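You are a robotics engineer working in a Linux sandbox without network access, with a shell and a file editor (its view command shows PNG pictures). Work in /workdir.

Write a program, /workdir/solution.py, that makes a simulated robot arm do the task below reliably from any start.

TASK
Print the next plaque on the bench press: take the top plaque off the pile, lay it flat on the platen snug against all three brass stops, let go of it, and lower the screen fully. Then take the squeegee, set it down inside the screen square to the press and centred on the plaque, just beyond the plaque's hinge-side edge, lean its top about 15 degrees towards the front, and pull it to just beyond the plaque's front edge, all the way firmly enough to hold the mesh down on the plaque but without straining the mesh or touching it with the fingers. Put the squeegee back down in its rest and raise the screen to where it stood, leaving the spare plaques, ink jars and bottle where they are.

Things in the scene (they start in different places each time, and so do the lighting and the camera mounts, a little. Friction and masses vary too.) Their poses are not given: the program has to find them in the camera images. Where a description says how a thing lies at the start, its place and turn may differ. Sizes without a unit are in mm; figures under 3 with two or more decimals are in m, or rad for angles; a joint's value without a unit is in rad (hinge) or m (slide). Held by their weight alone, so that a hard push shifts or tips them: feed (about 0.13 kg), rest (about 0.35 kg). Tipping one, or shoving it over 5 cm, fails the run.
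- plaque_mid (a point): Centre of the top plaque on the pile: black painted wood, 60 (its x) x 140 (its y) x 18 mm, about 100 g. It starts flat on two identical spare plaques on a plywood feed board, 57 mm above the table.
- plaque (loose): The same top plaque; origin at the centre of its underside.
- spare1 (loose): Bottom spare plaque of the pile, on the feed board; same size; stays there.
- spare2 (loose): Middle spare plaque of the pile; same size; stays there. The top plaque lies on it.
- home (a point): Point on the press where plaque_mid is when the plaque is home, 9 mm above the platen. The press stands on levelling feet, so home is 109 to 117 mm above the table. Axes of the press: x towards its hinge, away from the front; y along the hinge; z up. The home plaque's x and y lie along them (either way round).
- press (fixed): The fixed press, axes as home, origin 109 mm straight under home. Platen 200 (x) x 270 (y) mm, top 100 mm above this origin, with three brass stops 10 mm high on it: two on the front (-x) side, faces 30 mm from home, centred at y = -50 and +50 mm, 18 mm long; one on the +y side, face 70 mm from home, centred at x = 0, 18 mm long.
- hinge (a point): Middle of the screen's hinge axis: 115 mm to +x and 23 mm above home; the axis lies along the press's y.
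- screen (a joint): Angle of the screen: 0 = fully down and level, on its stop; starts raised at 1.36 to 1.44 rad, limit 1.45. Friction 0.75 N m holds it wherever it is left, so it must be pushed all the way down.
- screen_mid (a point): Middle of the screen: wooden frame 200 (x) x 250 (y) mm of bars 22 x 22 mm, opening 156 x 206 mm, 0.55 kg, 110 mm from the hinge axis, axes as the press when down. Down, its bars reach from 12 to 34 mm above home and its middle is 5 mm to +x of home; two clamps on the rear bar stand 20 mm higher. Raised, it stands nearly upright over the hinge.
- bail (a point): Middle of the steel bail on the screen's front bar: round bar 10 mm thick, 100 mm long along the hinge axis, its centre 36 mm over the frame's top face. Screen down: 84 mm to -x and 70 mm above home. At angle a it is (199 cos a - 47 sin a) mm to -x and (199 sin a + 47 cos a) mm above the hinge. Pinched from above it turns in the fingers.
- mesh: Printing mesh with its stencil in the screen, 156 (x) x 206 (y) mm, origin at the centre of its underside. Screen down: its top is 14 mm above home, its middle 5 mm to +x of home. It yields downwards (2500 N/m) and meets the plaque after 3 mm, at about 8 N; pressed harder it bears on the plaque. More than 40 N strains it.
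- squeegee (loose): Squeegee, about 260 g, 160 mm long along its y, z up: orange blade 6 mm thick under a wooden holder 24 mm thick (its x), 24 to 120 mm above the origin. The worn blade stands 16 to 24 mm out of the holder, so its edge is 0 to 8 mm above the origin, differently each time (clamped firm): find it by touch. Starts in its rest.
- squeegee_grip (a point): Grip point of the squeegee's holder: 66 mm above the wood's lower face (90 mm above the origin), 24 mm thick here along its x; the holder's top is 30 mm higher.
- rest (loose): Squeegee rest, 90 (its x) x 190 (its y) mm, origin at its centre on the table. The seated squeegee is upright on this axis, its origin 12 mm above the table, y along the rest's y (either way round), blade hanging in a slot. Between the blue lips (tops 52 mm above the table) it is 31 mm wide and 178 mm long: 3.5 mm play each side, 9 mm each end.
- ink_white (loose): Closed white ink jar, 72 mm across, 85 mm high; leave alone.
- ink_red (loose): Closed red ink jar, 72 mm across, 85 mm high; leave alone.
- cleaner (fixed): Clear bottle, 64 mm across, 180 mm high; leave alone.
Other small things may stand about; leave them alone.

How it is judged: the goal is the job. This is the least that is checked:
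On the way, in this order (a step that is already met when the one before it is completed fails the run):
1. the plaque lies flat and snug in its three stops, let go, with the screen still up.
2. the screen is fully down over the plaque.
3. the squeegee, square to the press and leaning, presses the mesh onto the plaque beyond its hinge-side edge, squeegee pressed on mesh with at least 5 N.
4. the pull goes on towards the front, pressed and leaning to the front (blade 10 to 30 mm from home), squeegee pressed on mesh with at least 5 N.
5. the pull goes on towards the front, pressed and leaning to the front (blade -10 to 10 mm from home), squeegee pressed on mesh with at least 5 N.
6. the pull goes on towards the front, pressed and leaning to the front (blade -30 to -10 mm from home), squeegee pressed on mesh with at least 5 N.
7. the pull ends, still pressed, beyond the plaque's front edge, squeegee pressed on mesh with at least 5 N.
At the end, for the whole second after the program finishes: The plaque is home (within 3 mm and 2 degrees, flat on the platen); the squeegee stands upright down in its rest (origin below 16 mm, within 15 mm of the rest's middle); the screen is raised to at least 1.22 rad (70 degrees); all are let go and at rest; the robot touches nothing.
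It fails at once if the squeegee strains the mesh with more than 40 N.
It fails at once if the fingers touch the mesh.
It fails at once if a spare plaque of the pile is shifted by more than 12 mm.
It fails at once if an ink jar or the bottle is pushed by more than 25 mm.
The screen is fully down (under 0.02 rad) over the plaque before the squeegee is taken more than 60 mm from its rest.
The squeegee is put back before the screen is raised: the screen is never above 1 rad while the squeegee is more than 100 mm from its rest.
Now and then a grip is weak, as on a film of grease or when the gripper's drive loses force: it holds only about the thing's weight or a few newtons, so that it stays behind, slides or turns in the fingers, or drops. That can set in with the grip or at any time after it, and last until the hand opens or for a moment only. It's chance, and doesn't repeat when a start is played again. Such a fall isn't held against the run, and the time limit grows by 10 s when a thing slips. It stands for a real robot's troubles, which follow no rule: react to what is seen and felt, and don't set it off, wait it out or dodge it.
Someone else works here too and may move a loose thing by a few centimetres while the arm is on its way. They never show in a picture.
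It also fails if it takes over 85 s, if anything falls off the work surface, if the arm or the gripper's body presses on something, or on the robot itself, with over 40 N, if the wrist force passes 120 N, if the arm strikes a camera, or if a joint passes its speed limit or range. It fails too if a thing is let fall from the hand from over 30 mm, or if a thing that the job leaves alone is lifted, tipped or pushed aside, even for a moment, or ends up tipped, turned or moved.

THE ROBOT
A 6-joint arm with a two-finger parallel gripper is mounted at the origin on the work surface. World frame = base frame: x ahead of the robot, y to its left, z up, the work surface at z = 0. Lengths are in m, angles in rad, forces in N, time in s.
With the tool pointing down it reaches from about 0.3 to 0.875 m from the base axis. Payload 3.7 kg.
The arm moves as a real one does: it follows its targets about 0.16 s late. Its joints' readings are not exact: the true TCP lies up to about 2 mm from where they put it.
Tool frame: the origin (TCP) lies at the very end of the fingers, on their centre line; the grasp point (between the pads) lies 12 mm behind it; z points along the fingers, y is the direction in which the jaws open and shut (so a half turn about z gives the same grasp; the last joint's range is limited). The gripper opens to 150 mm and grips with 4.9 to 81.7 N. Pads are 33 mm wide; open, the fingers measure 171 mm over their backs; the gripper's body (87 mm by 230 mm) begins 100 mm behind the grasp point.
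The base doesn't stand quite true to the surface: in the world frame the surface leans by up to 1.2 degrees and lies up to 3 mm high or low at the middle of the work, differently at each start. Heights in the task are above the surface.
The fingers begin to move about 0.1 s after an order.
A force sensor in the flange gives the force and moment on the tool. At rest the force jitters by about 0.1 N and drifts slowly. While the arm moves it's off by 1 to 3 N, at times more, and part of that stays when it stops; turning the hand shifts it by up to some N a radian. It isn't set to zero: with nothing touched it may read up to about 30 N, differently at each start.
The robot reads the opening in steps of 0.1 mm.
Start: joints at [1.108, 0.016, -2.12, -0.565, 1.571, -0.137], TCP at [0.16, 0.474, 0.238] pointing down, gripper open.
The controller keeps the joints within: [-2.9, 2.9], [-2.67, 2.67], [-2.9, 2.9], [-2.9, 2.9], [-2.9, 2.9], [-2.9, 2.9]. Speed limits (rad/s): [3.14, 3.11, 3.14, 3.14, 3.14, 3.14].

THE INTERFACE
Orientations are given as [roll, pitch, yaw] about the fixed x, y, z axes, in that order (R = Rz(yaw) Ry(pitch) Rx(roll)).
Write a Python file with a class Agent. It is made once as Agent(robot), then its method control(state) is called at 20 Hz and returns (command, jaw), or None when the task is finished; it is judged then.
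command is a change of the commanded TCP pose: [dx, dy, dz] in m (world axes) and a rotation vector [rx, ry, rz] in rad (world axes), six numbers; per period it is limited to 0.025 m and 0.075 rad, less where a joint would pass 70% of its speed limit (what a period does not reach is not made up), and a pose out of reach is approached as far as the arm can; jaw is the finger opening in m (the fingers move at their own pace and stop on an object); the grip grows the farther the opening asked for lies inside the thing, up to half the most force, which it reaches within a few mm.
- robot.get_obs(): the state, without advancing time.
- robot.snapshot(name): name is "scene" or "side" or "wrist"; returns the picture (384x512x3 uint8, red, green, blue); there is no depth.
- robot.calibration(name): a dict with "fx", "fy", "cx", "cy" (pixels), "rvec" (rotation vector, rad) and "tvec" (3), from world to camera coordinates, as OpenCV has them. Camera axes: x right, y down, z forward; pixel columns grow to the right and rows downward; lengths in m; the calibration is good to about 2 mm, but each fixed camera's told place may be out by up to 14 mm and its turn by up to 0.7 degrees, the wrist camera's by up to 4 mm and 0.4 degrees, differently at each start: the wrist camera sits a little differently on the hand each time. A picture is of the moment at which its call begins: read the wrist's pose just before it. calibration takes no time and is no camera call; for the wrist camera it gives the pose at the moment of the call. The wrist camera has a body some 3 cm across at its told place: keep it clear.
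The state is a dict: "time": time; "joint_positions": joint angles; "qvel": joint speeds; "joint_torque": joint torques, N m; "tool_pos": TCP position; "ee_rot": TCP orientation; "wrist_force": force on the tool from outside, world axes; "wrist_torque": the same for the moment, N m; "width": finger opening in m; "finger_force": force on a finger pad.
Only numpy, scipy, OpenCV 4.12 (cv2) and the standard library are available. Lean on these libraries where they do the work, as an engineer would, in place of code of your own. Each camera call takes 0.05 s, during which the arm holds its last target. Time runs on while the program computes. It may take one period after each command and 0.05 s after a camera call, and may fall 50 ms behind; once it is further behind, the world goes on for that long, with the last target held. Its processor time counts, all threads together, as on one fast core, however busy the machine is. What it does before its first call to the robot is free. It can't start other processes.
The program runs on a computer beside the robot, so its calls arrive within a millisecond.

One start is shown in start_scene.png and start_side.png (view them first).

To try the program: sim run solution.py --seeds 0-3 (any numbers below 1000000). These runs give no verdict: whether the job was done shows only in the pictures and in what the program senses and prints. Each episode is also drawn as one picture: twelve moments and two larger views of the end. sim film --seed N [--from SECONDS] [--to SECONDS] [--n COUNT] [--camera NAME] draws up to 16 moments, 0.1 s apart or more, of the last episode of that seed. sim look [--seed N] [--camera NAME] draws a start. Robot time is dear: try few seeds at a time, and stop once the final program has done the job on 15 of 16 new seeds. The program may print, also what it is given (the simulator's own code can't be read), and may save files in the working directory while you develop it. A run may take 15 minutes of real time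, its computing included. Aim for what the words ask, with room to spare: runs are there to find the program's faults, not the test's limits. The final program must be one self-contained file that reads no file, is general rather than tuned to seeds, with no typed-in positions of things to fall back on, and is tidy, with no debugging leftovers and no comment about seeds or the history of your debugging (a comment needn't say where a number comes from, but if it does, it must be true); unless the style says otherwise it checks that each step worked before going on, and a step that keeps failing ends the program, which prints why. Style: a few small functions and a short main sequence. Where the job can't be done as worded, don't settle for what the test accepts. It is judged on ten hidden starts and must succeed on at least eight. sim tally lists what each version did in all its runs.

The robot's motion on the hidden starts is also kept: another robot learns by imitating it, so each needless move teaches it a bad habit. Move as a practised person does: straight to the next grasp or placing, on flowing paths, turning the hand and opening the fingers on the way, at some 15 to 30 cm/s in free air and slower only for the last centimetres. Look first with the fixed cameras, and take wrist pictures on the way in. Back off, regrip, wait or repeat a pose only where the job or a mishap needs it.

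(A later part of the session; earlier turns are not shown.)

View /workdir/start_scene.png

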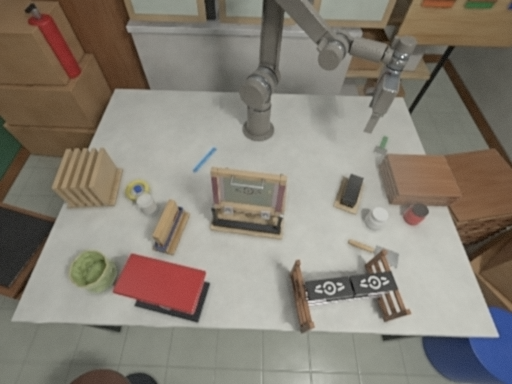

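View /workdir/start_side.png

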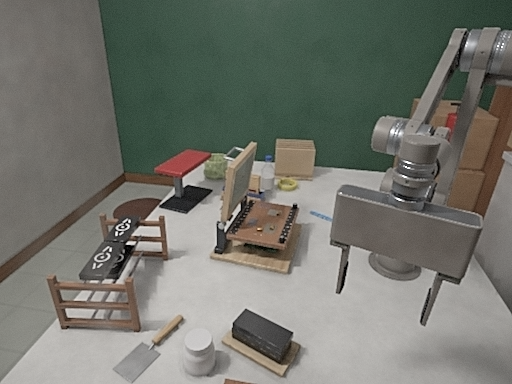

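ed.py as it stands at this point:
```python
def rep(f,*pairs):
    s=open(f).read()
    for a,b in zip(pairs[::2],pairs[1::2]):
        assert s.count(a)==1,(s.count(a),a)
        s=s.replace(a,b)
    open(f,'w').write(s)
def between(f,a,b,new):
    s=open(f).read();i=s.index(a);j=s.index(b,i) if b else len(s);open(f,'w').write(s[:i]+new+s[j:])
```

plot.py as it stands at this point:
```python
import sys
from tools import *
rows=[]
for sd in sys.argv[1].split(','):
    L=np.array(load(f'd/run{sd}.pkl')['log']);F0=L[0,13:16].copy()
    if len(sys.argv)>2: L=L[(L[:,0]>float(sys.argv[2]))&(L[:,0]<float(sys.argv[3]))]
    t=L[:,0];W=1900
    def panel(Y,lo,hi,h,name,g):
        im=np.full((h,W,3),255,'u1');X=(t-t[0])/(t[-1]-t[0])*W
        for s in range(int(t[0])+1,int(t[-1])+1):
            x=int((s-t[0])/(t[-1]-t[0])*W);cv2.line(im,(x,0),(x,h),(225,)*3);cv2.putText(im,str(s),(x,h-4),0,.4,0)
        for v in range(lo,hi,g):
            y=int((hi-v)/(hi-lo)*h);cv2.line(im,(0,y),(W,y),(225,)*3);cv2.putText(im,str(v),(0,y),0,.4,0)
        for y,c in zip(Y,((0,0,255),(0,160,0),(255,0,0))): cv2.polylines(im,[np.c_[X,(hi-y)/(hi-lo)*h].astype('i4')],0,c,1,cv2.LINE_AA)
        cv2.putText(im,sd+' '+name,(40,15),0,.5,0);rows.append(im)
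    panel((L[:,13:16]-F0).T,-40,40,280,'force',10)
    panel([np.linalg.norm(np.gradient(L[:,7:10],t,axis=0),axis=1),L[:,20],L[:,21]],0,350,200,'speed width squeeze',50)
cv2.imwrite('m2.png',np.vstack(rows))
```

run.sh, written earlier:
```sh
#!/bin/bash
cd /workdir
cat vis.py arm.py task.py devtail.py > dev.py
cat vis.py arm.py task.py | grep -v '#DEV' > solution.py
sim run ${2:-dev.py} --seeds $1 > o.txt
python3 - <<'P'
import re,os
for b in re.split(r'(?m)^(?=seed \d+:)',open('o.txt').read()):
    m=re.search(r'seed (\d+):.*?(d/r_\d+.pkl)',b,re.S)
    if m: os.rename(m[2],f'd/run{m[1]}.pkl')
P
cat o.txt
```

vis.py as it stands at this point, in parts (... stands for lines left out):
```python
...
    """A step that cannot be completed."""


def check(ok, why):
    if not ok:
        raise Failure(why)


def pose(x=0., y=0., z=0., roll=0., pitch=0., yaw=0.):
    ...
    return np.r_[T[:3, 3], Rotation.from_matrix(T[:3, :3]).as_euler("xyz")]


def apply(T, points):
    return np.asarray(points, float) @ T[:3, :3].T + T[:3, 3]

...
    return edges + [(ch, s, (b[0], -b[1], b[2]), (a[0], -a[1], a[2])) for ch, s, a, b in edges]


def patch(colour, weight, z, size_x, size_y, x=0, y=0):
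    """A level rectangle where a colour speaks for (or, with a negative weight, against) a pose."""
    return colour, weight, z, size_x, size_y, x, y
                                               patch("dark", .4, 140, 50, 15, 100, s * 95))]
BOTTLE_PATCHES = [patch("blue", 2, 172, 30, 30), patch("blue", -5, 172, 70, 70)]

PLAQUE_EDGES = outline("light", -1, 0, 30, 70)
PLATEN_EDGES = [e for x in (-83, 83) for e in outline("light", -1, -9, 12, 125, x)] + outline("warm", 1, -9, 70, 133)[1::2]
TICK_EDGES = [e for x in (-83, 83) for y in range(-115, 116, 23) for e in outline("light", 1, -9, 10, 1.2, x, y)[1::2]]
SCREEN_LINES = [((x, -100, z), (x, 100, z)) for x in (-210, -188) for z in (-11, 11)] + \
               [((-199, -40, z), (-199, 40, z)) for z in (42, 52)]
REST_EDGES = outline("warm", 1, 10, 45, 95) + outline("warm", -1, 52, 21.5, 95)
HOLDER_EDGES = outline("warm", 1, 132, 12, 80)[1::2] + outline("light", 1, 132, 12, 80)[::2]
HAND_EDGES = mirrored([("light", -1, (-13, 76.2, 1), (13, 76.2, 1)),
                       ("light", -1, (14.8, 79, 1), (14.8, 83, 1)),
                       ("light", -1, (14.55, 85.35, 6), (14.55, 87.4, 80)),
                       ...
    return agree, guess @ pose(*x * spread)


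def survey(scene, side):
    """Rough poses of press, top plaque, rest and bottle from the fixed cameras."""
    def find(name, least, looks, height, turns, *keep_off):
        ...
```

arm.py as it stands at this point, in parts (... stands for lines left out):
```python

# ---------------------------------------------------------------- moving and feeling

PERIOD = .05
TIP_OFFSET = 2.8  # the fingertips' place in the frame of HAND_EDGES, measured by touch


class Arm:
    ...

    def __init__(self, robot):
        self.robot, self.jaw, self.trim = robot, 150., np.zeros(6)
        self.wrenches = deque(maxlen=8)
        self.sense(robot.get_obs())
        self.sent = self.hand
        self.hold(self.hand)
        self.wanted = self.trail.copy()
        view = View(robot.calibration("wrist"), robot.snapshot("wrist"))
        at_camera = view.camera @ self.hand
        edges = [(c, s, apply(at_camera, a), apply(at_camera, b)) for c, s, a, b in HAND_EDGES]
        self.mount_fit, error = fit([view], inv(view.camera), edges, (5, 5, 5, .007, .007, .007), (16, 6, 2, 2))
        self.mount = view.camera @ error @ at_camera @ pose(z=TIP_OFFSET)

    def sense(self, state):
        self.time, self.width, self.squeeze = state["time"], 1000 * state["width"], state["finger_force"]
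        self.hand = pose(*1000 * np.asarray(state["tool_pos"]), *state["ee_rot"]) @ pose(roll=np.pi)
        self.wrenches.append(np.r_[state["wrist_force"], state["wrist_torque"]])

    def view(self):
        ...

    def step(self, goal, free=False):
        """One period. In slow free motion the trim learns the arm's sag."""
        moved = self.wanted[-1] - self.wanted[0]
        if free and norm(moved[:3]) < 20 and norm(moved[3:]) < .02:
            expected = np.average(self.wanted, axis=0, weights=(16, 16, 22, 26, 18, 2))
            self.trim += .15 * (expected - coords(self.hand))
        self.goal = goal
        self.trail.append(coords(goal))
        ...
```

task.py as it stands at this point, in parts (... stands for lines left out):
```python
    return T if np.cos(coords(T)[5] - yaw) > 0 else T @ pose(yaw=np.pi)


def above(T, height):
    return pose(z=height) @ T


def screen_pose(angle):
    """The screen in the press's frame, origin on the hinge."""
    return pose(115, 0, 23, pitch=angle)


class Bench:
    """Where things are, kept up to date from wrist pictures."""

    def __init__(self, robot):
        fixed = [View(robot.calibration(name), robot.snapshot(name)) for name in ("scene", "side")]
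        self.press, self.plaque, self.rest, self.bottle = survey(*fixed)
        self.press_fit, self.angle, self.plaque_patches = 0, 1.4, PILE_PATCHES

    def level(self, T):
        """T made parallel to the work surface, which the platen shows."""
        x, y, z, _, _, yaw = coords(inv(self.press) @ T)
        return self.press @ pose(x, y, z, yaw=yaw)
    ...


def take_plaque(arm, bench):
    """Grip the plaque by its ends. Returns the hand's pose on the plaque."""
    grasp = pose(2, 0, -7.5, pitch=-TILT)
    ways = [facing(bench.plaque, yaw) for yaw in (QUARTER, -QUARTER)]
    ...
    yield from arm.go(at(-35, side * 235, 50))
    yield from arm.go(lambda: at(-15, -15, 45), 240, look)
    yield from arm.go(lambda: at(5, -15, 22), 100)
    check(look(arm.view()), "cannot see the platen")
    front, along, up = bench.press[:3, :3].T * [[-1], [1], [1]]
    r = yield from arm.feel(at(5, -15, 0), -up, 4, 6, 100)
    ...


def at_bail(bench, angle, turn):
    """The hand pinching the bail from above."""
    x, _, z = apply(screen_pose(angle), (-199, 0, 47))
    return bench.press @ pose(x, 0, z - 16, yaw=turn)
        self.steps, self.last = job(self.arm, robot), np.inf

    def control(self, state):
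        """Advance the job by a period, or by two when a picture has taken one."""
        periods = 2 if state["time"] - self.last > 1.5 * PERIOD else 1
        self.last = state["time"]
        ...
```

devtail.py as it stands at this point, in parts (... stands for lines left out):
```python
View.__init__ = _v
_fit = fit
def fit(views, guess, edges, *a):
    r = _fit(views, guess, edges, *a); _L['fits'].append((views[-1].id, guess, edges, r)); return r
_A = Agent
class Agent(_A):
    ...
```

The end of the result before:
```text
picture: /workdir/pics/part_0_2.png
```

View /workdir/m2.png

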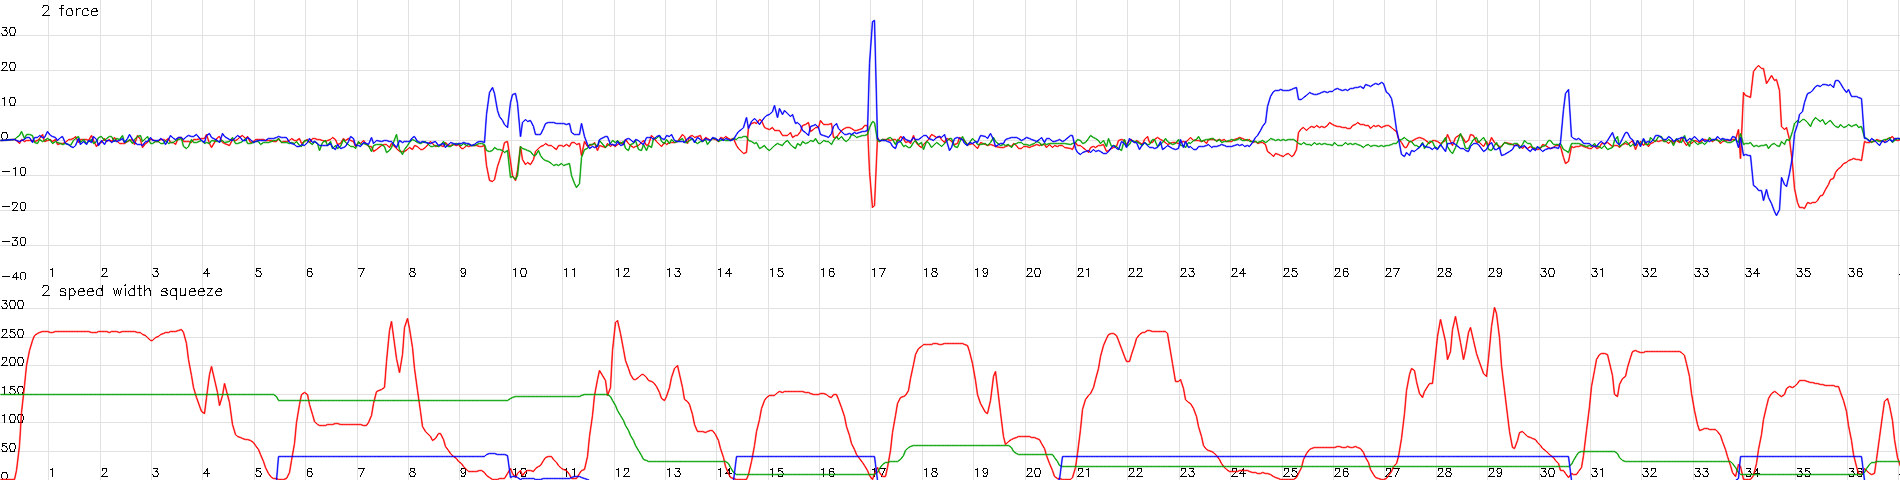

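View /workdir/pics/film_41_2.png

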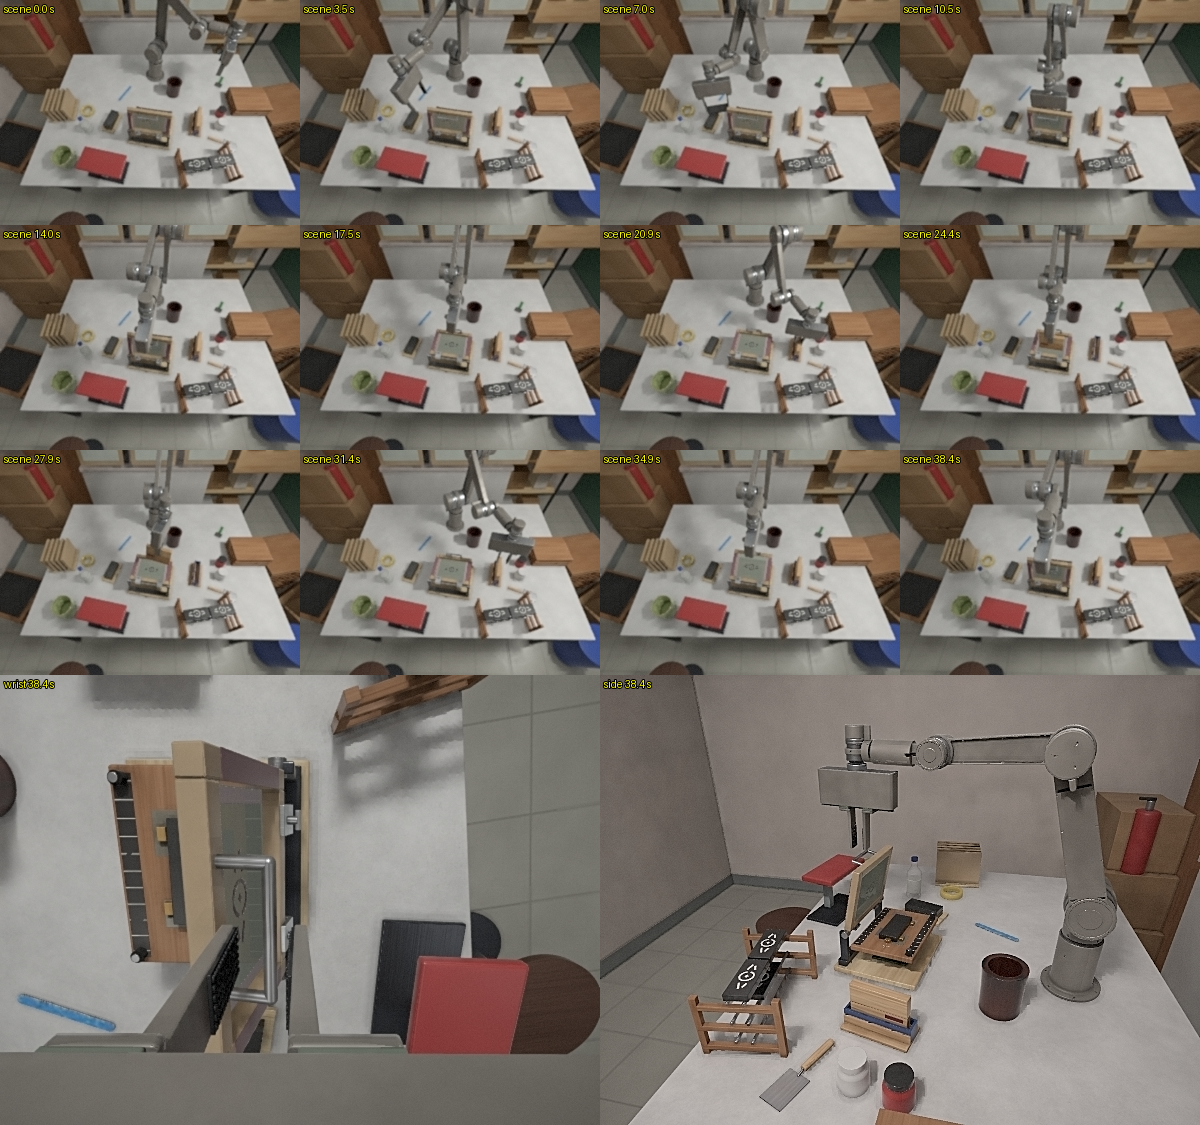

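```bash
cd /workdir; python3 - <<'E'
from ed import *
rep('vis.py','''def check(ok, why):
    if not ok:
        raise Failure(why)
''','''class Mishap(Failure):
    """A failure that is worth another try."""


def check(ok, why, kind=Failure):
    if not ok:
        raise kind(why)
''','outline("light", -1, 0, 30, 70)','outline("light", -1, 0, 29.4, 69.4)',
'''HAND_EDGES = m''','''HELD_EDGES = outline("warm", 1, 132, 12, 80) + HOLDER_EDGES[2:]
HAND_EDGES = m''')
between('vis.py','def fit(','def survey','''def fit(view, guess, edges, spread, reaches=(8, 4, 2)):
    """Refine a pose on the edges in view; spread is how far each coordinate may be out.
    Returns the share of the edges that agree, and the pose."""
    x, spread = np.zeros(6), np.array(spread, float)

    def residuals(x):
        return np.r_[x, ((view.project(guess @ pose(*x * spread), points) - seen) * normals).sum(1)]

    for reach in reaches:
        points, seen, normals, visible = match_edges(view, guess @ pose(*x * spread), edges, reach)
        x = least_squares(residuals, x, loss="cauchy", f_scale=reach / 3, max_nfev=6).x
    return (np.abs(residuals(x)[6:]) < 1.2).sum() / max(visible, 25), guess @ pose(*x * spread)


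''')
rep('vis.py','''def patch(''','''def moved(T, edges):
    return [(ch, s, apply(T, a), apply(T, b)) for ch, s, a, b in edges]


def patch(''')
rep('arm.py','''        edges = [(c, s, apply(at_camera, a), apply(at_camera, b)) for c, s, a, b in HAND_EDGES]
        self.mount_fit, error = fit([view], inv(view.camera), edges, (5, 5, 5, .007, .007, .007), (16, 6, 2, 2))
        self.mount = view.camera @ error @ at_camera @ pose(z=TIP_OFFSET)
''','''        agree, found = fit(view, inv(view.camera), moved(told, HAND_EDGES), (5, 5, 5, .007, .007, .007), (16, 6, 2, 2))
        check(agree > .6, "cannot see the fingers in the wrist picture")
        self.mount = view.camera @ found @ told @ pose(z=TIP_OFFSET)
''','''        view = View(robot.calibration("wrist"), robot.snapshot("wrist"))
        at_camera =''','''
    def calibrate(self):
        """Find how the wrist camera sits on the hand from the outline of the open fingers."""
        view = View(self.robot.calibration("wrist"), self.robot.snapshot("wrist"))
        told =''','''        self.wrenches = deque(maxlen=8)
''','''        self.forces, self.held, self.mount = deque(maxlen=8), None, None
''','''self.wrenches.append(np.r_[state["wrist_force"], state["wrist_torque"]])''','self.forces.append(np.array(state["wrist_force"]))',
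'''        moved = self.wanted[-1] - self.wanted[0]
        if free and norm(moved[:3]) < 20 and norm(moved[3:]) < .02:
''','''        if self.held and abs(self.width - self.held) > 4:
            self.held = None
            raise Mishap("the grip was lost")
        lately = self.wanted[-1] - self.wanted[0]
        if free and norm(lately[:3]) < 26 and norm(lately[3:]) < .02:
''','self.trim += .15','self.trim += .17')
between('arm.py','    def feel(',None,'''    def resistance(self, direction):
        """How much the force against a direction has just grown."""
        return (np.mean(list(self.forces)[:4], axis=0) - self.forces[-1]) @ direction

    def feel(self, target, direction, early, late, speed=100, limit=4.):
        """Move to target, creeping from early mm before it to late mm past it. True if something resists."""
        for distance, pace, linger in (-early - 12, speed, 1), (-early, 45, 1), (late, 15, 7):
            aim = pose(*distance * direction) @ target
            while linger and (aim - self.goal)[:3, 3] @ direction > -.01:
                linger -= yield from self.advance(aim, pace, False)
                slow = norm((self.wanted[-1] - self.wanted[0])[:3]) < 12
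                if self.resistance(direction) > (limit if slow else 2 * limit):
                    self.hold(pose(*direction * ((self.hand - aim)[:3, 3] @ direction)) @ aim)
                    return True
        return False

    def reach(self, grasp, clearance, look):
        """Come down on the pose that grasp() returns, following it in wrist pictures to the clearance."""
        yield from self.go(lambda: above(grasp(), clearance), 170, look)
        for _ in range(6):
            yield from self.wait(3, True)
            seen = look(self.view())
            off = coords(grasp()) - coords(self.goal)
            yield from self.go(above(grasp(), clearance - 3), 150)
            if seen and norm(off[:2]) < 4 and abs(off[5]) < .05:
                break
        else:
            raise Failure("lost sight of it")
        for linger in range(6):
            while not (yield from self.advance(grasp(), 65, True)) and self.resistance(DOWN) < 8:
                pass
            if self.resistance(DOWN) >= 8:
                self.hold(self.hand)
                raise Mishap("the fingers came down on something")

    def grip(self, size):
        """Close on a thing of the given size. From then on step() notices if it is lost."""
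        self.jaw, before = max(size - 12, 0), np.inf
        for n in range(24):
            yield from self.wait(1)
            if n > 3 and before - self.width < .3:
                break
            before = self.width
        self.held = size
        log('grip', self.width, self.squeeze) #DEV
        check(self.squeeze > 15, "the grip is weak", Mishap)

    def release(self, opening):
        self.jaw, self.held, before = opening, None, self.width
        for _ in range(12):
            yield from self.wait(1)
            if self.width > min(before + 5, opening - 1):
                break
''')
rep('arm.py','PERIOD = .05\n','PERIOD = .05\nDOWN = np.array([0., 0., -1.])\n')
rep('vis.py','''def apply(T''','''def above(T, height):
    return pose(z=height) @ T


def facing(T, yaw):
    """T or its half turn, whichever is nearer the yaw."""
    return T if np.cos(coords(T)[5] - yaw) > 0 else T @ pose(yaw=np.pi)


def partway(A, B, across, up, turned):
    """A pose between A and B, with the given shares of the way done."""
    return pose(*coords(A) + (coords(B) - coords(A)) * [across, across, up, turned, turned, turned])


def apply(T''')
E
cat > task.py <<'E'


# ---------------------------------------------------------------- keeping track of the bench

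QUARTER = np.pi / 2
TILT = np.radians(17)   # of the hand with the plaque: keeps the wrist camera clear of the raised screen
LEAN = np.radians(14.5)
STROKE = 38             # the blade runs from this far behind home to as far in front
PRESSURE = 18           # N on the mesh
GRIP_HEIGHT = 84        # fingertips above the squeegee's origin
SQUEEGEE_GRASP = pose(z=12 + GRIP_HEIGHT, yaw=-QUARTER)


def screen_pose(angle):
    """The screen in the press's frame, origin on the hinge."""
    return pose(115, 0, 23, pitch=angle)


class Bench:
    """Where things are: first from the fixed cameras, then from wrist pictures."""

    def __init__(self, robot):
        fixed = [View(robot.calibration(name), robot.snapshot(name)) for name in ("scene", "side")]
        self.press, self.plaque, rest, self.bottle = survey(*fixed)
        self.pile, self.on_pile = self.plaque, True
        self.rest = self.rest_at_pick = facing(rest, QUARTER)
        self.press_fit, self.angle, self.raised = 0, 1.4, None
        self.squeegee_grasp = SQUEEGEE_GRASP
        self.turn = QUARTER * np.sign(self.on_press(rest)[1])   # of the hand over the screen: camera towards the rest

    def on_press(self, T):
        return coords(inv(self.press) @ T)

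    def level(self, T):
        """T made parallel to the work surface, which the platen shows."""
        return self.press @ pose(*self.on_press(T) * [1, 1, 1, 0, 0, 1])

    def see_press(self, view):
        guesses = [self.press]
        if self.press_fit < .85:
            rough = search([(view, RULER_PATCHES)], self.press, 60, 4, range(-8, 9, 2))[1]
            guesses = [rough @ pose(y=tick) for tick in (-23, 0, 23)]
        fits = [fit(view, T, PLATEN_EDGES, (20, 20, 5, .012, .012, .2), (11, 4, 2)) for T in guesses]
        agree, found = max(fits, key=lambda f: f[0])
        log('press', agree, coords(found)) #DEV
        if agree > .6:
            self.press, self.press_fit = found, agree
        return agree > .6

    def see_plaque(self, view):
        patches = PILE_PATCHES if self.on_pile else PLAQUE_PATCHES
        guess = search([(view, patches)], self.level(self.plaque), 92 if self.on_pile else 24, 4, range(-32, 33, 4))[1]
        agree, found = fit(view, guess, PLAQUE_EDGES, (20, 20, 8, .001, .001, .2))
        log('plaque', agree, coords(found)) #DEV
        if agree > .55:
            self.plaque = found
            self.pile = found if self.on_pile else self.pile
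        return agree > .55

    def find_plaque(self, view, near):
        """Look for a slipped plaque on the pile, on the table and on the platen."""
        pile, table = self.on_press(self.pile), self.on_press(near)
        places = [(pile[:3], 50, []), ((*table[:2], pile[2] - 48), 160, [(self.pile, 55)]), ((0, 0, 9), 130, [])]
        fits = []
        for place, radius, keep_off in places:
            guess = search([(view, PLAQUE_PATCHES)], self.press @ pose(*place), radius, 5, range(0, 180, 6), keep_off)[1]
            agree, found = fit(view, guess, PLAQUE_EDGES, (20, 20, 20, .001, .001, .2))
            log('find', agree, self.on_press(found), place) #DEV
            fits.append((agree * (abs(self.on_press(found)[2] - place[2]) < 9), found))
        agree, self.plaque = max(fits, key=lambda f: f[0])
        self.on_pile = False
        check(agree > .6, "the plaque slipped and is not lying flat anywhere in view")

    def see_squeegee(self, view):
        guess = search([(view, REST_PATCHES + HOLDER_PATCHES)], self.level(self.rest), 92, 4, range(-32, 33, 4))[1]
        agree, found = fit(view, guess, REST_EDGES + HOLDER_EDGES, (20, 20, 3, .001, .001, .2))
        top = sample(view.maps["wood"], view.project(found, np.mgrid[-6:7:6, -60:61:20, 132:133].T[0])).mean()
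        log('squeegee', agree, float(top), coords(found)) #DEV
        if agree > .35 and top > .8:
            self.rest = self.rest_at_pick = found
        return self.rest is found

    def see_rest(self, view):
        """Follow the empty rest if it has been moved; otherwise its pose at the pick is the better one."""
        guess = search([(view, REST_PATCHES)], self.rest, 80, 4, range(-24, 25, 4))[1]
        agree, found = fit(view, guess, REST_EDGES, (20, 20, .5, .001, .001, .2))
        log('rest', agree, coords(inv(self.rest_at_pick) @ found)) #DEV
        if agree > .55:
            x, y, _, _, _, yaw = np.abs(coords(inv(self.rest_at_pick) @ found))
            self.rest = found if x + 80 * yaw > 4 or y > 7 else self.rest_at_pick

    def see_slip(self, view, hand):
        """Measure how the squeegee sits in the fingers; True if that has changed."""
        top = pose(z=132)
        guess = hand @ inv(self.squeegee_grasp) @ top
        agree, found = fit(view, guess, moved(inv(top), HELD_EDGES), (.5, 10, 20, .03, .001, .003), (10, 4, 2))
        change = coords(inv(guess) @ found)
        log('held', agree, change) #DEV
        slipped = agree > .4 and norm(change[:3]) > 5
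        if slipped:
            self.squeegee_grasp = top @ inv(found) @ hand
        return slipped

    def see_screen(self, view):
        angles = np.clip(self.angle + np.arange(-.2, .2, .004), 0, 1.45)
        points = np.concatenate([np.linspace(a, b, 12) for a, b in SCREEN_LINES])
        pixels = np.array([view.project(self.press @ screen_pose(a), points) for a in angles])
        scores = sample(np.minimum(np.hypot(*np.gradient(view.maps["light"])), .06) * view.free, pixels).mean(1)
        self.angle = angles[scores.argmax()]
        log('screen', self.angle, float(scores.max()), float(scores[abs(angles - self.angle) > .03].max())) #DEV

    def room(self, hand):
        """Least distance from gripper body, wrist and camera to the press and the bottle."""
        def block(T, points):
            return apply(inv(hand) @ T, points.reshape(3, -1).T)

        things = np.vstack([block(self.press @ screen_pose(self.angle), np.mgrid[-210:1:15, -125:126:25, -11:12:22]),
                            block(self.press, np.mgrid[-100:141:30, -150:151:30, 15:16]),
                            block(self.bottle, np.mgrid[-15:16:30, -15:16:30, 100:181:20])])
        boxes = ((0, 0, 152), (44, 115, 42)), ((0, 0, 300), (35, 35, 110)), ((84, -22, 207), (18, 18, 18))
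        return min(norm(np.maximum(np.abs(things - middle) - half, 0), axis=1).min() for middle, half in boxes)


# ---------------------------------------------------------------- the plaque

def take_plaque(arm, bench):
    """Grip the plaque by its ends. Returns the hand's pose on the plaque."""
    start, end = bench.on_press(arm.goal), bench.on_press(bench.plaque)
    on_platen = end[2] > -5
    grasp = pose(-5, 0, -4, pitch=-TILT) if on_platen else pose(2, 0, -7, pitch=-TILT)
    ways = [facing(bench.plaque, coords(arm.goal)[5] + turn) for turn in (0, np.pi)]
    log('room', np.array([bench.room(T @ grasp) for T in ways])) #DEV
    bench.plaque = max(ways, key=lambda T: min(bench.room(T @ grasp), 22))
    check(bench.room(bench.plaque @ grasp) > 4, "no room for the hand at the plaque")
    if start[1] * end[1] < 0 and abs(start[1] - end[1]) > 300:
        passing = bench.plaque @ grasp
        passing[:3, 3] = apply(bench.press, (-105, np.sign(end[1]) * 130, 130))
        yield from arm.go(passing)
    yield from arm.go(above(bench.plaque @ grasp, 70 if on_platen else 140))
    yield from arm.reach(lambda: bench.plaque @ grasp, 24, bench.see_plaque)
    log('at', coords(inv(bench.plaque @ grasp) @ arm.hand)) #DEV
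    yield from arm.grip(140)
    return grasp


def lay_plaque(arm, bench, grasp):
    """Set the plaque down short of the side stop, which the finger would hit, and slide it to the front stops."""
    def at(x, z, y=-15):
        return bench.press @ pose(x, y, 9 + z) @ grasp

    def look(view):
        view.hide(arm.hand @ inv(grasp), (-33, -72, -18), (33, 72, 2))
        return bench.see_press(view)

    y, z = bench.on_press(arm.goal)[1:3]
    if z < -10:
        yield from arm.go(above(arm.goal, 45 if bench.on_pile else 25 - z), 170, free=False)
        yield from arm.go(partway(arm.goal, at(-35, 50, np.sign(y) * 225), 1, 1, .75))
    else:
        yield from arm.go(above(arm.goal, 20), 100, free=False)
    yield from arm.go(lambda: at(-12, 42), 240, look)
    yield from arm.go(lambda: at(5, 22), 100)
    check(look(arm.view()), "cannot see the platen")
    back, _, up = bench.press[:3, :3].T
    yield from arm.go(at(5, 18), 80)
    check((yield from arm.feel(at(5, 0), -up, 4, 5)), "the plaque did not meet the platen", Mishap)
    height = bench.on_press(arm.goal @ inv(grasp))[2] - 9
    log('down', bench.on_press(arm.hand @ inv(grasp) @ pose(z=-9))) #DEV
    arm.hold(at(5, height + 1))
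    yield from arm.wait(4)
    arm.forces.extend([arm.forces[-1]] * 8)
    check((yield from arm.feel(at(0, height + 1), -back, 5, 5)), "the plaque did not meet the front stops", Mishap)
    log('front', bench.on_press(arm.hand @ inv(grasp) @ pose(z=-9))) #DEV


def push_plaque(arm, bench):
    """Let go, and push the plaque along the front stops to the side stop with one finger."""
    back, along, _ = bench.press[:3, :3].T
    yield from arm.release(146)
    # Rolling about the pushing fingertip lifts the other finger over the side stop.
    yield from arm.go(arm.goal @ pose(y=-73, roll=.07) @ pose(y=73), free=False)
    yield from arm.wait(2)
    push = (along - .1 * back) / np.hypot(1, .1)
    r = yield from arm.feel(pose(*18 * push) @ arm.goal, push, 4, 5, 45, limit=3)
    log('side', r, bench.on_press(arm.hand), arm.width) #DEV
    arm.jaw = 150
    yield from arm.go(pose(*-2 * along) @ arm.goal, 15, free=False)


def load_plaque(arm, bench):
    try:
        grasp = yield from take_plaque(arm, bench)
        yield from lay_plaque(arm, bench, grasp)
    except Mishap:
        yield from arm.release(150)
        yield from arm.go(above(arm.goal, 120 - bench.on_press(arm.goal)[2]), free=False)
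        yield from arm.wait(7)
        view = arm.view()
        bench.find_plaque(view, arm.hand)
        raise
    yield from push_plaque(arm, bench)
    yield from arm.go(above(arm.goal, 20), 120, free=False)
    yield from arm.go(bench.press @ pose(-10, 0, 120, pitch=-TILT), 220)
    view = arm.view()
    bench.see_press(view)
    bench.plaque, bench.on_pile = bench.press @ pose(z=9), False
    check(bench.see_plaque(view), "cannot see the plaque on the platen")
    x, y, _, _, _, yaw = np.abs(bench.on_press(bench.plaque))
    log('HOME', bench.on_press(bench.plaque)) #DEV
    check(np.hypot(x, y) < 2 and yaw < .02, "the plaque is not snug in its stops", Mishap)


# ---------------------------------------------------------------- the screen

def at_bail(bench, angle):
    """The hand pinching the bail from above."""
    x, _, z = apply(screen_pose(angle), (-199, 0, 47))
    return bench.press @ pose(x, 0, z - 16, yaw=bench.turn)


def pinch_bail(arm, bench):
    arm.jaw = 32
    if bench.raised is None:
        yield from arm.go(bench.press @ pose(-10, 0, 160, pitch=-TILT, yaw=.12 * bench.turn))
        yield from arm.go(bench.press @ pose(25, 0, 270, yaw=.6 * bench.turn))
    yield from arm.go(above(at_bail(bench, bench.angle), 55))
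    if bench.raised is None:
        yield from arm.go(above(at_bail(bench, bench.angle), 40), 90)
        bench.see_screen(arm.view())
        check(bench.angle > 1.33, "cannot see the raised screen")
        bench.raised = min(bench.angle, 1.43)
    yield from arm.go(above(at_bail(bench, bench.angle), 30), 120)
    yield from arm.go(at_bail(bench, bench.angle), 85)
    yield from arm.wait(4, True)
    yield from arm.grip(10)


def swing(arm, bench, target):
    """Take the bail along its arc, yielding to any force along the radius."""
    zero, give = arm.forces[0], 0
    for angle in np.linspace(bench.angle, target, int(abs(target - bench.angle) / .045) + 2):
        radial = (bench.press @ screen_pose(angle))[:3, :3] @ (-.973, 0, .23)
        give = np.clip(give + .04 * (arm.forces[-1] - zero) @ radial, -6, 6)
        yield from arm.step(pose(*give * radial) @ at_bail(bench, angle))
    log('give', float(give)) #DEV


def move_screen(arm, bench, down):
    """Lower the screen until its stop is felt, or raise it to where it stood."""
    try:
        yield from pinch_bail(arm, bench)
        yield from swing(arm, bench, min(bench.angle, .1) if down else bench.raised)
        if down:
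            way = bench.press[:3, :3] @ (-.26, 0, -.966)
            check((yield from arm.feel(at_bail(bench, 0), way, 5, 12, limit=6)), "the screen's stop was not felt", Mishap)
            log('shut', bench.on_press(arm.hand)) #DEV
        else:
            yield from arm.wait(7)
        bench.angle, trouble = 0 if down else bench.raised, None
    except Mishap as why:
        x, _, z = bench.on_press(arm.hand)[:3]
        bench.angle, trouble = np.arctan2(z - 23, 115 - x) - np.arctan2(47, 199), why
    yield from arm.release(32)
    yield from arm.go(above(arm.goal, 45), 200, free=False)
    if trouble or not down:
        yield from arm.wait(7)
        bench.see_screen(arm.view())
    check(not trouble, trouble, Mishap)
    check(down or bench.angle > bench.raised - .06, "the screen is not up", Mishap)


# ---------------------------------------------------------------- the squeegee

def at_mesh(bench, x, back=0., lean=LEAN, z=14):
    """The hand that puts a half-worn blade at x on the mesh, or holds it back along its own height."""
    return bench.press @ pose(x, 0, z, pitch=-lean) @ pose(z=back - 16, yaw=bench.turn + QUARTER) @ bench.squeegee_grasp


def seat_squeegee(arm, bench):
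    """Lower the squeegee into the rest below it by touch and let go."""
    seat = bench.rest @ bench.squeegee_grasp
    r = yield from arm.feel(seat, -bench.press[:3, 2], 4, 8, 80)
    log('seat', r, coords(inv(seat) @ arm.hand)) #DEV
    if (arm.hand - seat)[2, 3] > 11:
        yield from arm.go(above(seat, 70), 120, free=False)
        raise Mishap("the squeegee caught on the rest's lips")
    yield from arm.release(50)


def take_squeegee(arm, bench):
    """Lift the squeegee out of its rest."""
    arm.jaw, bench.squeegee_grasp = 50, SQUEEGEE_GRASP
    yield from arm.go(above(bench.rest @ SQUEEGEE_GRASP, 125))
    try:
        yield from arm.reach(lambda: bench.rest @ SQUEEGEE_GRASP, 50, bench.see_squeegee)
        yield from arm.grip(24)
        yield from arm.go(above(arm.goal, 75), 150, free=False)
        if bench.see_slip(arm.view(), arm.hand):
            yield from seat_squeegee(arm, bench)
            raise Mishap("the squeegee slid in the fingers")
    except Mishap:
        yield from arm.release(50)
        raise


def carry_squeegee(arm, bench):
    over = at_mesh(bench, STROKE, z=82)
    yield from arm.go(partway(arm.goal, over, .25, 1, .35))
    yield from arm.go(over)
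    if bench.see_slip(arm.view(), arm.hand):
        yield from arm.go(at_mesh(bench, STROKE, 30, 0), 150)
        yield from arm.feel(at_mesh(bench, STROKE, 0, 0), DOWN, 12, 12, limit=3)
        yield from regrip(arm, bench, STROKE)


def regrip(arm, bench, x):
    """Stand the squeegee upright on the mesh at x and take a fresh grip on it."""
    blade = bench.press @ pose(x, 0, 14)
    lean = np.arcsin(-bench.press[:3, 0] @ arm.goal[:3, 2])
    yield from arm.go(above(blade @ pose(pitch=lean) @ inv(blade) @ arm.goal, 2), 100, free=False)
    yield from arm.wait(4)
    yield from arm.release(33)
    bench.squeegee_grasp = SQUEEGEE_GRASP
    yield from arm.go(at_mesh(bench, x, -1, 0), 80)
    yield from arm.wait(5, True)
    yield from arm.grip(24)
    yield from arm.go(above(arm.goal, 15), 100, free=False)


def pull(arm, bench):
    """Find the mesh by touch and pull the blade to the front under a steady force."""
    def blade_x():
        x, _, z = bench.on_press(arm.hand)[:3]
        axis = arm.hand[:3, 2] @ bench.press[:3, :3]
        return x - (z - 11) * axis[0] / axis[2]

    def force():
        return (arm.forces[-1] - zero) @ bench.press[:3, 2]

    def press_at(x):
        """One period: hold the force, and make up for the arm's flexing along the stroke."""
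        shift = x - track[-1] + .2 * (np.mean(track[-5:]) - blade_x())
        track.append(x)
        arm.hold(pose(*bench.press[:3, :3] @ (shift, 0, .035 * (force() - PRESSURE))) @ arm.goal)
        trace.append((blade_x(), force(), bench.on_press(arm.hand)[2])) #DEV
        yield from arm.wait(1)

    yield from arm.go(at_mesh(bench, STROKE, 22), 160)
    yield from arm.go(at_mesh(bench, STROKE, 6), 50)
    zero, track = np.mean(arm.forces, axis=0), [STROKE]
    trace = [] #DEV
    while force() < PRESSURE - 3 and (arm.hand - at_mesh(bench, STROKE))[2, 3] > -12:
        yield from press_at(STROKE)
    n0 = len(trace) - 1; log('touch', coords(inv(at_mesh(bench, STROKE)) @ arm.hand)) #DEV
    speeds = np.r_[np.linspace(0, 1, 6), np.ones(18), np.linspace(1, 0, 6), np.zeros(4)]
    for x in STROKE - 2 * STROKE * np.cumsum(speeds) / speeds.sum():
        if force() < 9:
            log('weak', np.array(trace).T) #DEV
            yield from regrip(arm, bench, blade_x())
            raise Mishap("the squeegee gave way in the fingers")
        yield from press_at(x)
    t = np.array(trace[n0:]); log('PULL x', t[0, 0], t[:, 0].max(), blade_x(), 'F', t[:, 1].min(), t[:, 1].max(), 'dz', t[-1, 2] - t[0, 2]) #DEV


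def return_squeegee(arm, bench):
    def look(view):
        bench.see_slip(view, arm.hand)
        view.hide(arm.hand @ inv(bench.squeegee_grasp), (-14, -82, 12), (14, 82, 134))
        bench.see_rest(view)

    def over(height):
        return above(bench.rest @ bench.squeegee_grasp, height)

    if abs(bench.on_press(arm.goal)[1]) < 50:
        yield from arm.go(above(arm.goal, 8), 80, free=False)
        yield from arm.go(at_mesh(bench, -10, z=82), 200)
        yield from arm.go(partway(arm.goal, over(70), .8, 0, .7))
    look(arm.view())
    yield from arm.go(lambda: over(70), look=look)
    yield from arm.go(lambda: over(48), 80)
    look(arm.view())
    yield from arm.go(over(44), 80)
    yield from seat_squeegee(arm, bench)
    yield from arm.go(above(arm.goal, 105), 220, free=False)
    check(bench.see_squeegee(arm.view()), "the squeegee is not standing in its rest")


# ---------------------------------------------------------------- the job

def attempt(name, step, *args):
    """Run a step, and again after a mishap."""
    for _ in range(3):
        try:
            return (yield from step(*args))
        except Mishap as why:
            log('MISHAP') #DEV
            print(f"{name}: {why}")
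        except Failure as why:
            raise Failure(f"{name}: {why}")
    raise Failure(f"{name} keeps failing")


def job(arm, robot):
    arm.calibrate()
    bench = Bench(robot)
    yield from attempt("loading the plaque", load_plaque, arm, bench)
    yield from attempt("lowering the screen", move_screen, arm, bench, True)
    yield from attempt("taking the squeegee", take_squeegee, arm, bench)
    yield from carry_squeegee(arm, bench)
    yield from attempt("pulling the squeegee", pull, arm, bench)
    yield from attempt("putting the squeegee back", return_squeegee, arm, bench)
    yield from attempt("raising the screen", move_screen, arm, bench, False)
    print("Plaque printed.")


class Agent:
    def __init__(self, robot):
        cv2.setNumThreads(1)
        self.arm = Arm(robot)
        self.steps, self.last = job(self.arm, robot), np.inf

    def control(self, state):
        """Advance the job by a period, or by two when a picture has taken one."""
        periods = 2 if state["time"] - self.last > 1.5 * PERIOD else 1
        self.last = state["time"]
        self.arm.sense(state)
        try:
            for _ in range(periods):
                next(self.steps)
        except StopIteration:
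            return None
        except Failure as why:
            print("Stopped:", why)
            return None
        return self.arm.command()
E
python3 - <<'E'
from ed import *
rep('vis.py','''] + outline("warm", 1, -9, 70, 133)[1::2]
TICK_EDGES = [e''','''] + \\
               outline("warm", 1, -9, 70, 133)[1::2] + \\
               [e''')
rep('devtail.py','views[-1].id','views.id')
E
./run.sh 2-4; python3 plot.py 2,3,4
```

View /workdir/m2.png

```text
seed 2: stopped at 21.21 s: the force at the wrist passed 120 N (21.21 s, 0.14 s of it while the program computed)
  peaks (forces smoothed over 0.04 s; joint_speed as a share of its limit): {'wrist_N': 124.78, 'joint_speed': 0.45}
  printed:
    0.00 room [34.18 62.61]
    3.89 plaque 1.000 [ 500.92 -328.36   56.74   -0.      0.     71.64]
    4.19 plaque 0.880 [ 500.56 -327.96   57.84    0.     -0.     71.8 ]
    4.49 plaque 1.000 [ 500.54 -328.     57.46   -0.      0.     71.63]
    5.14 at [-0.08  0.42  0.24  0.1  -0.04  0.02]
    5.39 grip 139.762 40.849
    6.84 find 0.960 [   8.09 -322.55  -54.98    0.      0.     79.42] [   9.26 -322.98  -55.54]
    6.84 find 0.360 [ -45.82 -312.7   -55.66   -0.      0.     79.77] (np.float64(5.593954796850539), np.float64(-311.72968690480127), np.float64(-103.5403376369261))
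    6.84 find 0.571 [ -44.57 -107.74   33.21    0.      0.     -1.23] (0, 0, 9)
    6.84 MISHAP
    loading the plaque: the grip was lost
    6.84 room [17.96 78.41]
    9.79 plaque 0.800 [ 498.46 -327.08   58.79   -0.      0.   -108.59]
    10.09 plaque 0.760 [ 498.01 -326.86   58.75   -0.      0.   -108.83]
    10.34 plaque 0.680 [ 498.33 -326.76   58.28   -0.      0.   -108.48]
    10.99 at [ 0.38 -0.15  1.17 -0.03 -0.01  0.04]
    11.24 grip 139.762 40.851
    13.24 press 0.733 [542.41 -23.91 112.19   0.46  -0.    -9.11]
    13.54 press 0.618 [546.74  -0.47 112.57   0.94  -0.01  -9.02]
    13.84 press 0.647 [547.05  -0.98 112.7    1.13   0.02  -9.08]
    14.19 press 0.894 [543.05 -24.61 112.24   0.86   0.01  -9.26]
    15.44 down [  6.37 -14.95  -0.7    0.03  -0.1    0.03]
    16.34 front [  0.64 -14.77  -0.7    0.03  -0.04   0.03]
    17.69 side True [  0.42   2.87   6.42   3.91 -17.06   0.03] 146.020
    18.49 press 0.900 [542.88 -24.92 113.37   0.59   0.04  -9.29]
    18.49 plaque 0.840 [543.29 -26.19 124.14   0.59   0.04  -9.56]
    18.49 HOME [ 0.61 -1.07 10.78 -0.    0.   -0.27]
    20.19 screen 1.448 0.028 0.025
seed 3: ran (16.19 s, 0.14 s of it while the program computed)
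  peaks (forces smoothed over 0.04 s; joint_speed as a share of its limit): {'wrist_N': 16.33, 'joint_speed': 0.41}
  printed:
    0.00 room [70.71 82.72]
    4.14 plaque 0.720 [ 556.07 -341.02   59.11   -0.      0.     92.11]
    4.44 plaque 0.760 [ 555.91 -340.86   59.5    -0.      0.     92.06]
    4.74 plaque 0.700 [ 556.15 -341.03   58.35   -0.      0.     92.31]
    5.39 at [ 0.11  0.63  0.41  0.07 -0.06 -0.04]
    5.64 grip 139.762 40.814
    7.29 press 0.721 [535.88 -34.19 114.68  -0.52   0.01   2.64]
    7.59 press 0.779 [534.83 -31.73 111.25   0.23  -1.02   1.88]
    8.09 press 0.857 [534.82 -31.52 110.78   0.44  -1.     1.91]
    9.09 down [  5.1  -14.75  -1.48   0.03  -0.09   0.02]
    10.09 front [ -0.13 -13.85  -1.19   0.08  -0.32   0.04]
    11.44 side True [ -1.5    3.23   4.92   3.94 -17.07   0.03] 146.020
    12.24 press 0.868 [534.8  -31.43 110.66   0.53  -0.95   1.94]
    12.24 plaque 0.660 [534.47 -38.15 136.68   0.54  -0.95   1.3 ]
    12.24 HOME [-0.12 -6.46 26.09 -0.   -0.   -0.64]
    12.24 MISHAP
    loading the plaque: the plaque is not snug in its stops
    12.24 room [31.83  0.  ]
    12.84 plaque 0.680 [534.15 -38.69 138.92   0.54  -0.95   1.27]
    13.49 at [ 0.24 -0.24  1.73 -0.02  0.02 -0.04]
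    13.89 grip 128.140 0.000
    14.84 find 0.800 [   5.89 -309.4   -68.38   -0.     -0.     88.39] [  10.   -310.61  -49.6 ]
    14.84 find 0.280 [-17.06 -25.89 -85.45   0.    -0.     5.29] (np.float64(-3.1475711555488033), np.float64(-6.44198944481262), np.float64(-97.60331688520505))
    14.84 find 0.380 [  0.96  -3.44  20.87   0.    -0.   178.34] (0, 0, 9)
    Stopped: loading the plaque: the plaque slipped and is not lying flat anywhere in view
    d/r_14643274.pkl
seed 4: ran (16.09 s, 0.14 s of it while the program computed)
  peaks (forces smoothed over 0.04 s; joint_speed as a share of its limit): {'wrist_N': 17.36, 'joint_speed': 0.44}
  printed:
    0.00 room [17.97 32.72]
    4.64 plaque 0.900 [ 454.21 -374.99   68.97   -0.      0.   -124.02]
    4.94 plaque 0.680 [ 453.89 -375.58   68.47   -0.      0.   -123.62]
    5.19 plaque 0.780 [ 453.87 -375.52   67.96   -0.      0.   -123.96]
    5.84 at [-0.62 -0.19  0.68 -0.05  0.02  0.17]
    6.09 grip 139.762 40.842
    8.04 press 0.837 [568.62   4.09 112.7    2.52  -0.03  -8.25]
    8.34 press 0.791 [568.27   3.18 115.75   0.13   1.22  -9.47]
    8.94 press 0.871 [568.2    2.66 115.65  -0.36   1.24  -9.51]
    9.84 down [  5.65 -14.72  -0.33  -0.03  -0.11   0.05]
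    10.84 front [ -0.62 -14.61  -0.34  -0.    -0.16   0.06]
    12.24 side True [ -1.99   3.21   5.48   3.77 -16.96   0.04] 146.020
    13.04 press 0.904 [568.07   2.73 115.62  -0.31   1.3   -9.48]
    13.04 plaque 0.580 [569.09   2.31 125.45  -0.32   1.3   -9.85]
    13.04 HOME [ 0.85 -0.3   9.85 -0.   -0.   -0.37]
    14.74 screen 1.200 0.027 0.026
    Stopped: lowering the screen: cannot see the raised screen
    d/r_14968230.pkl
seed 2 drawn, picture: /workdir/pics/film_44_2.png
seed 3 drawn, picture: /workdir/pics/film_44_3.png
seed 4 drawn, picture: /workdir/pics/film_44_4.png
3 run
```

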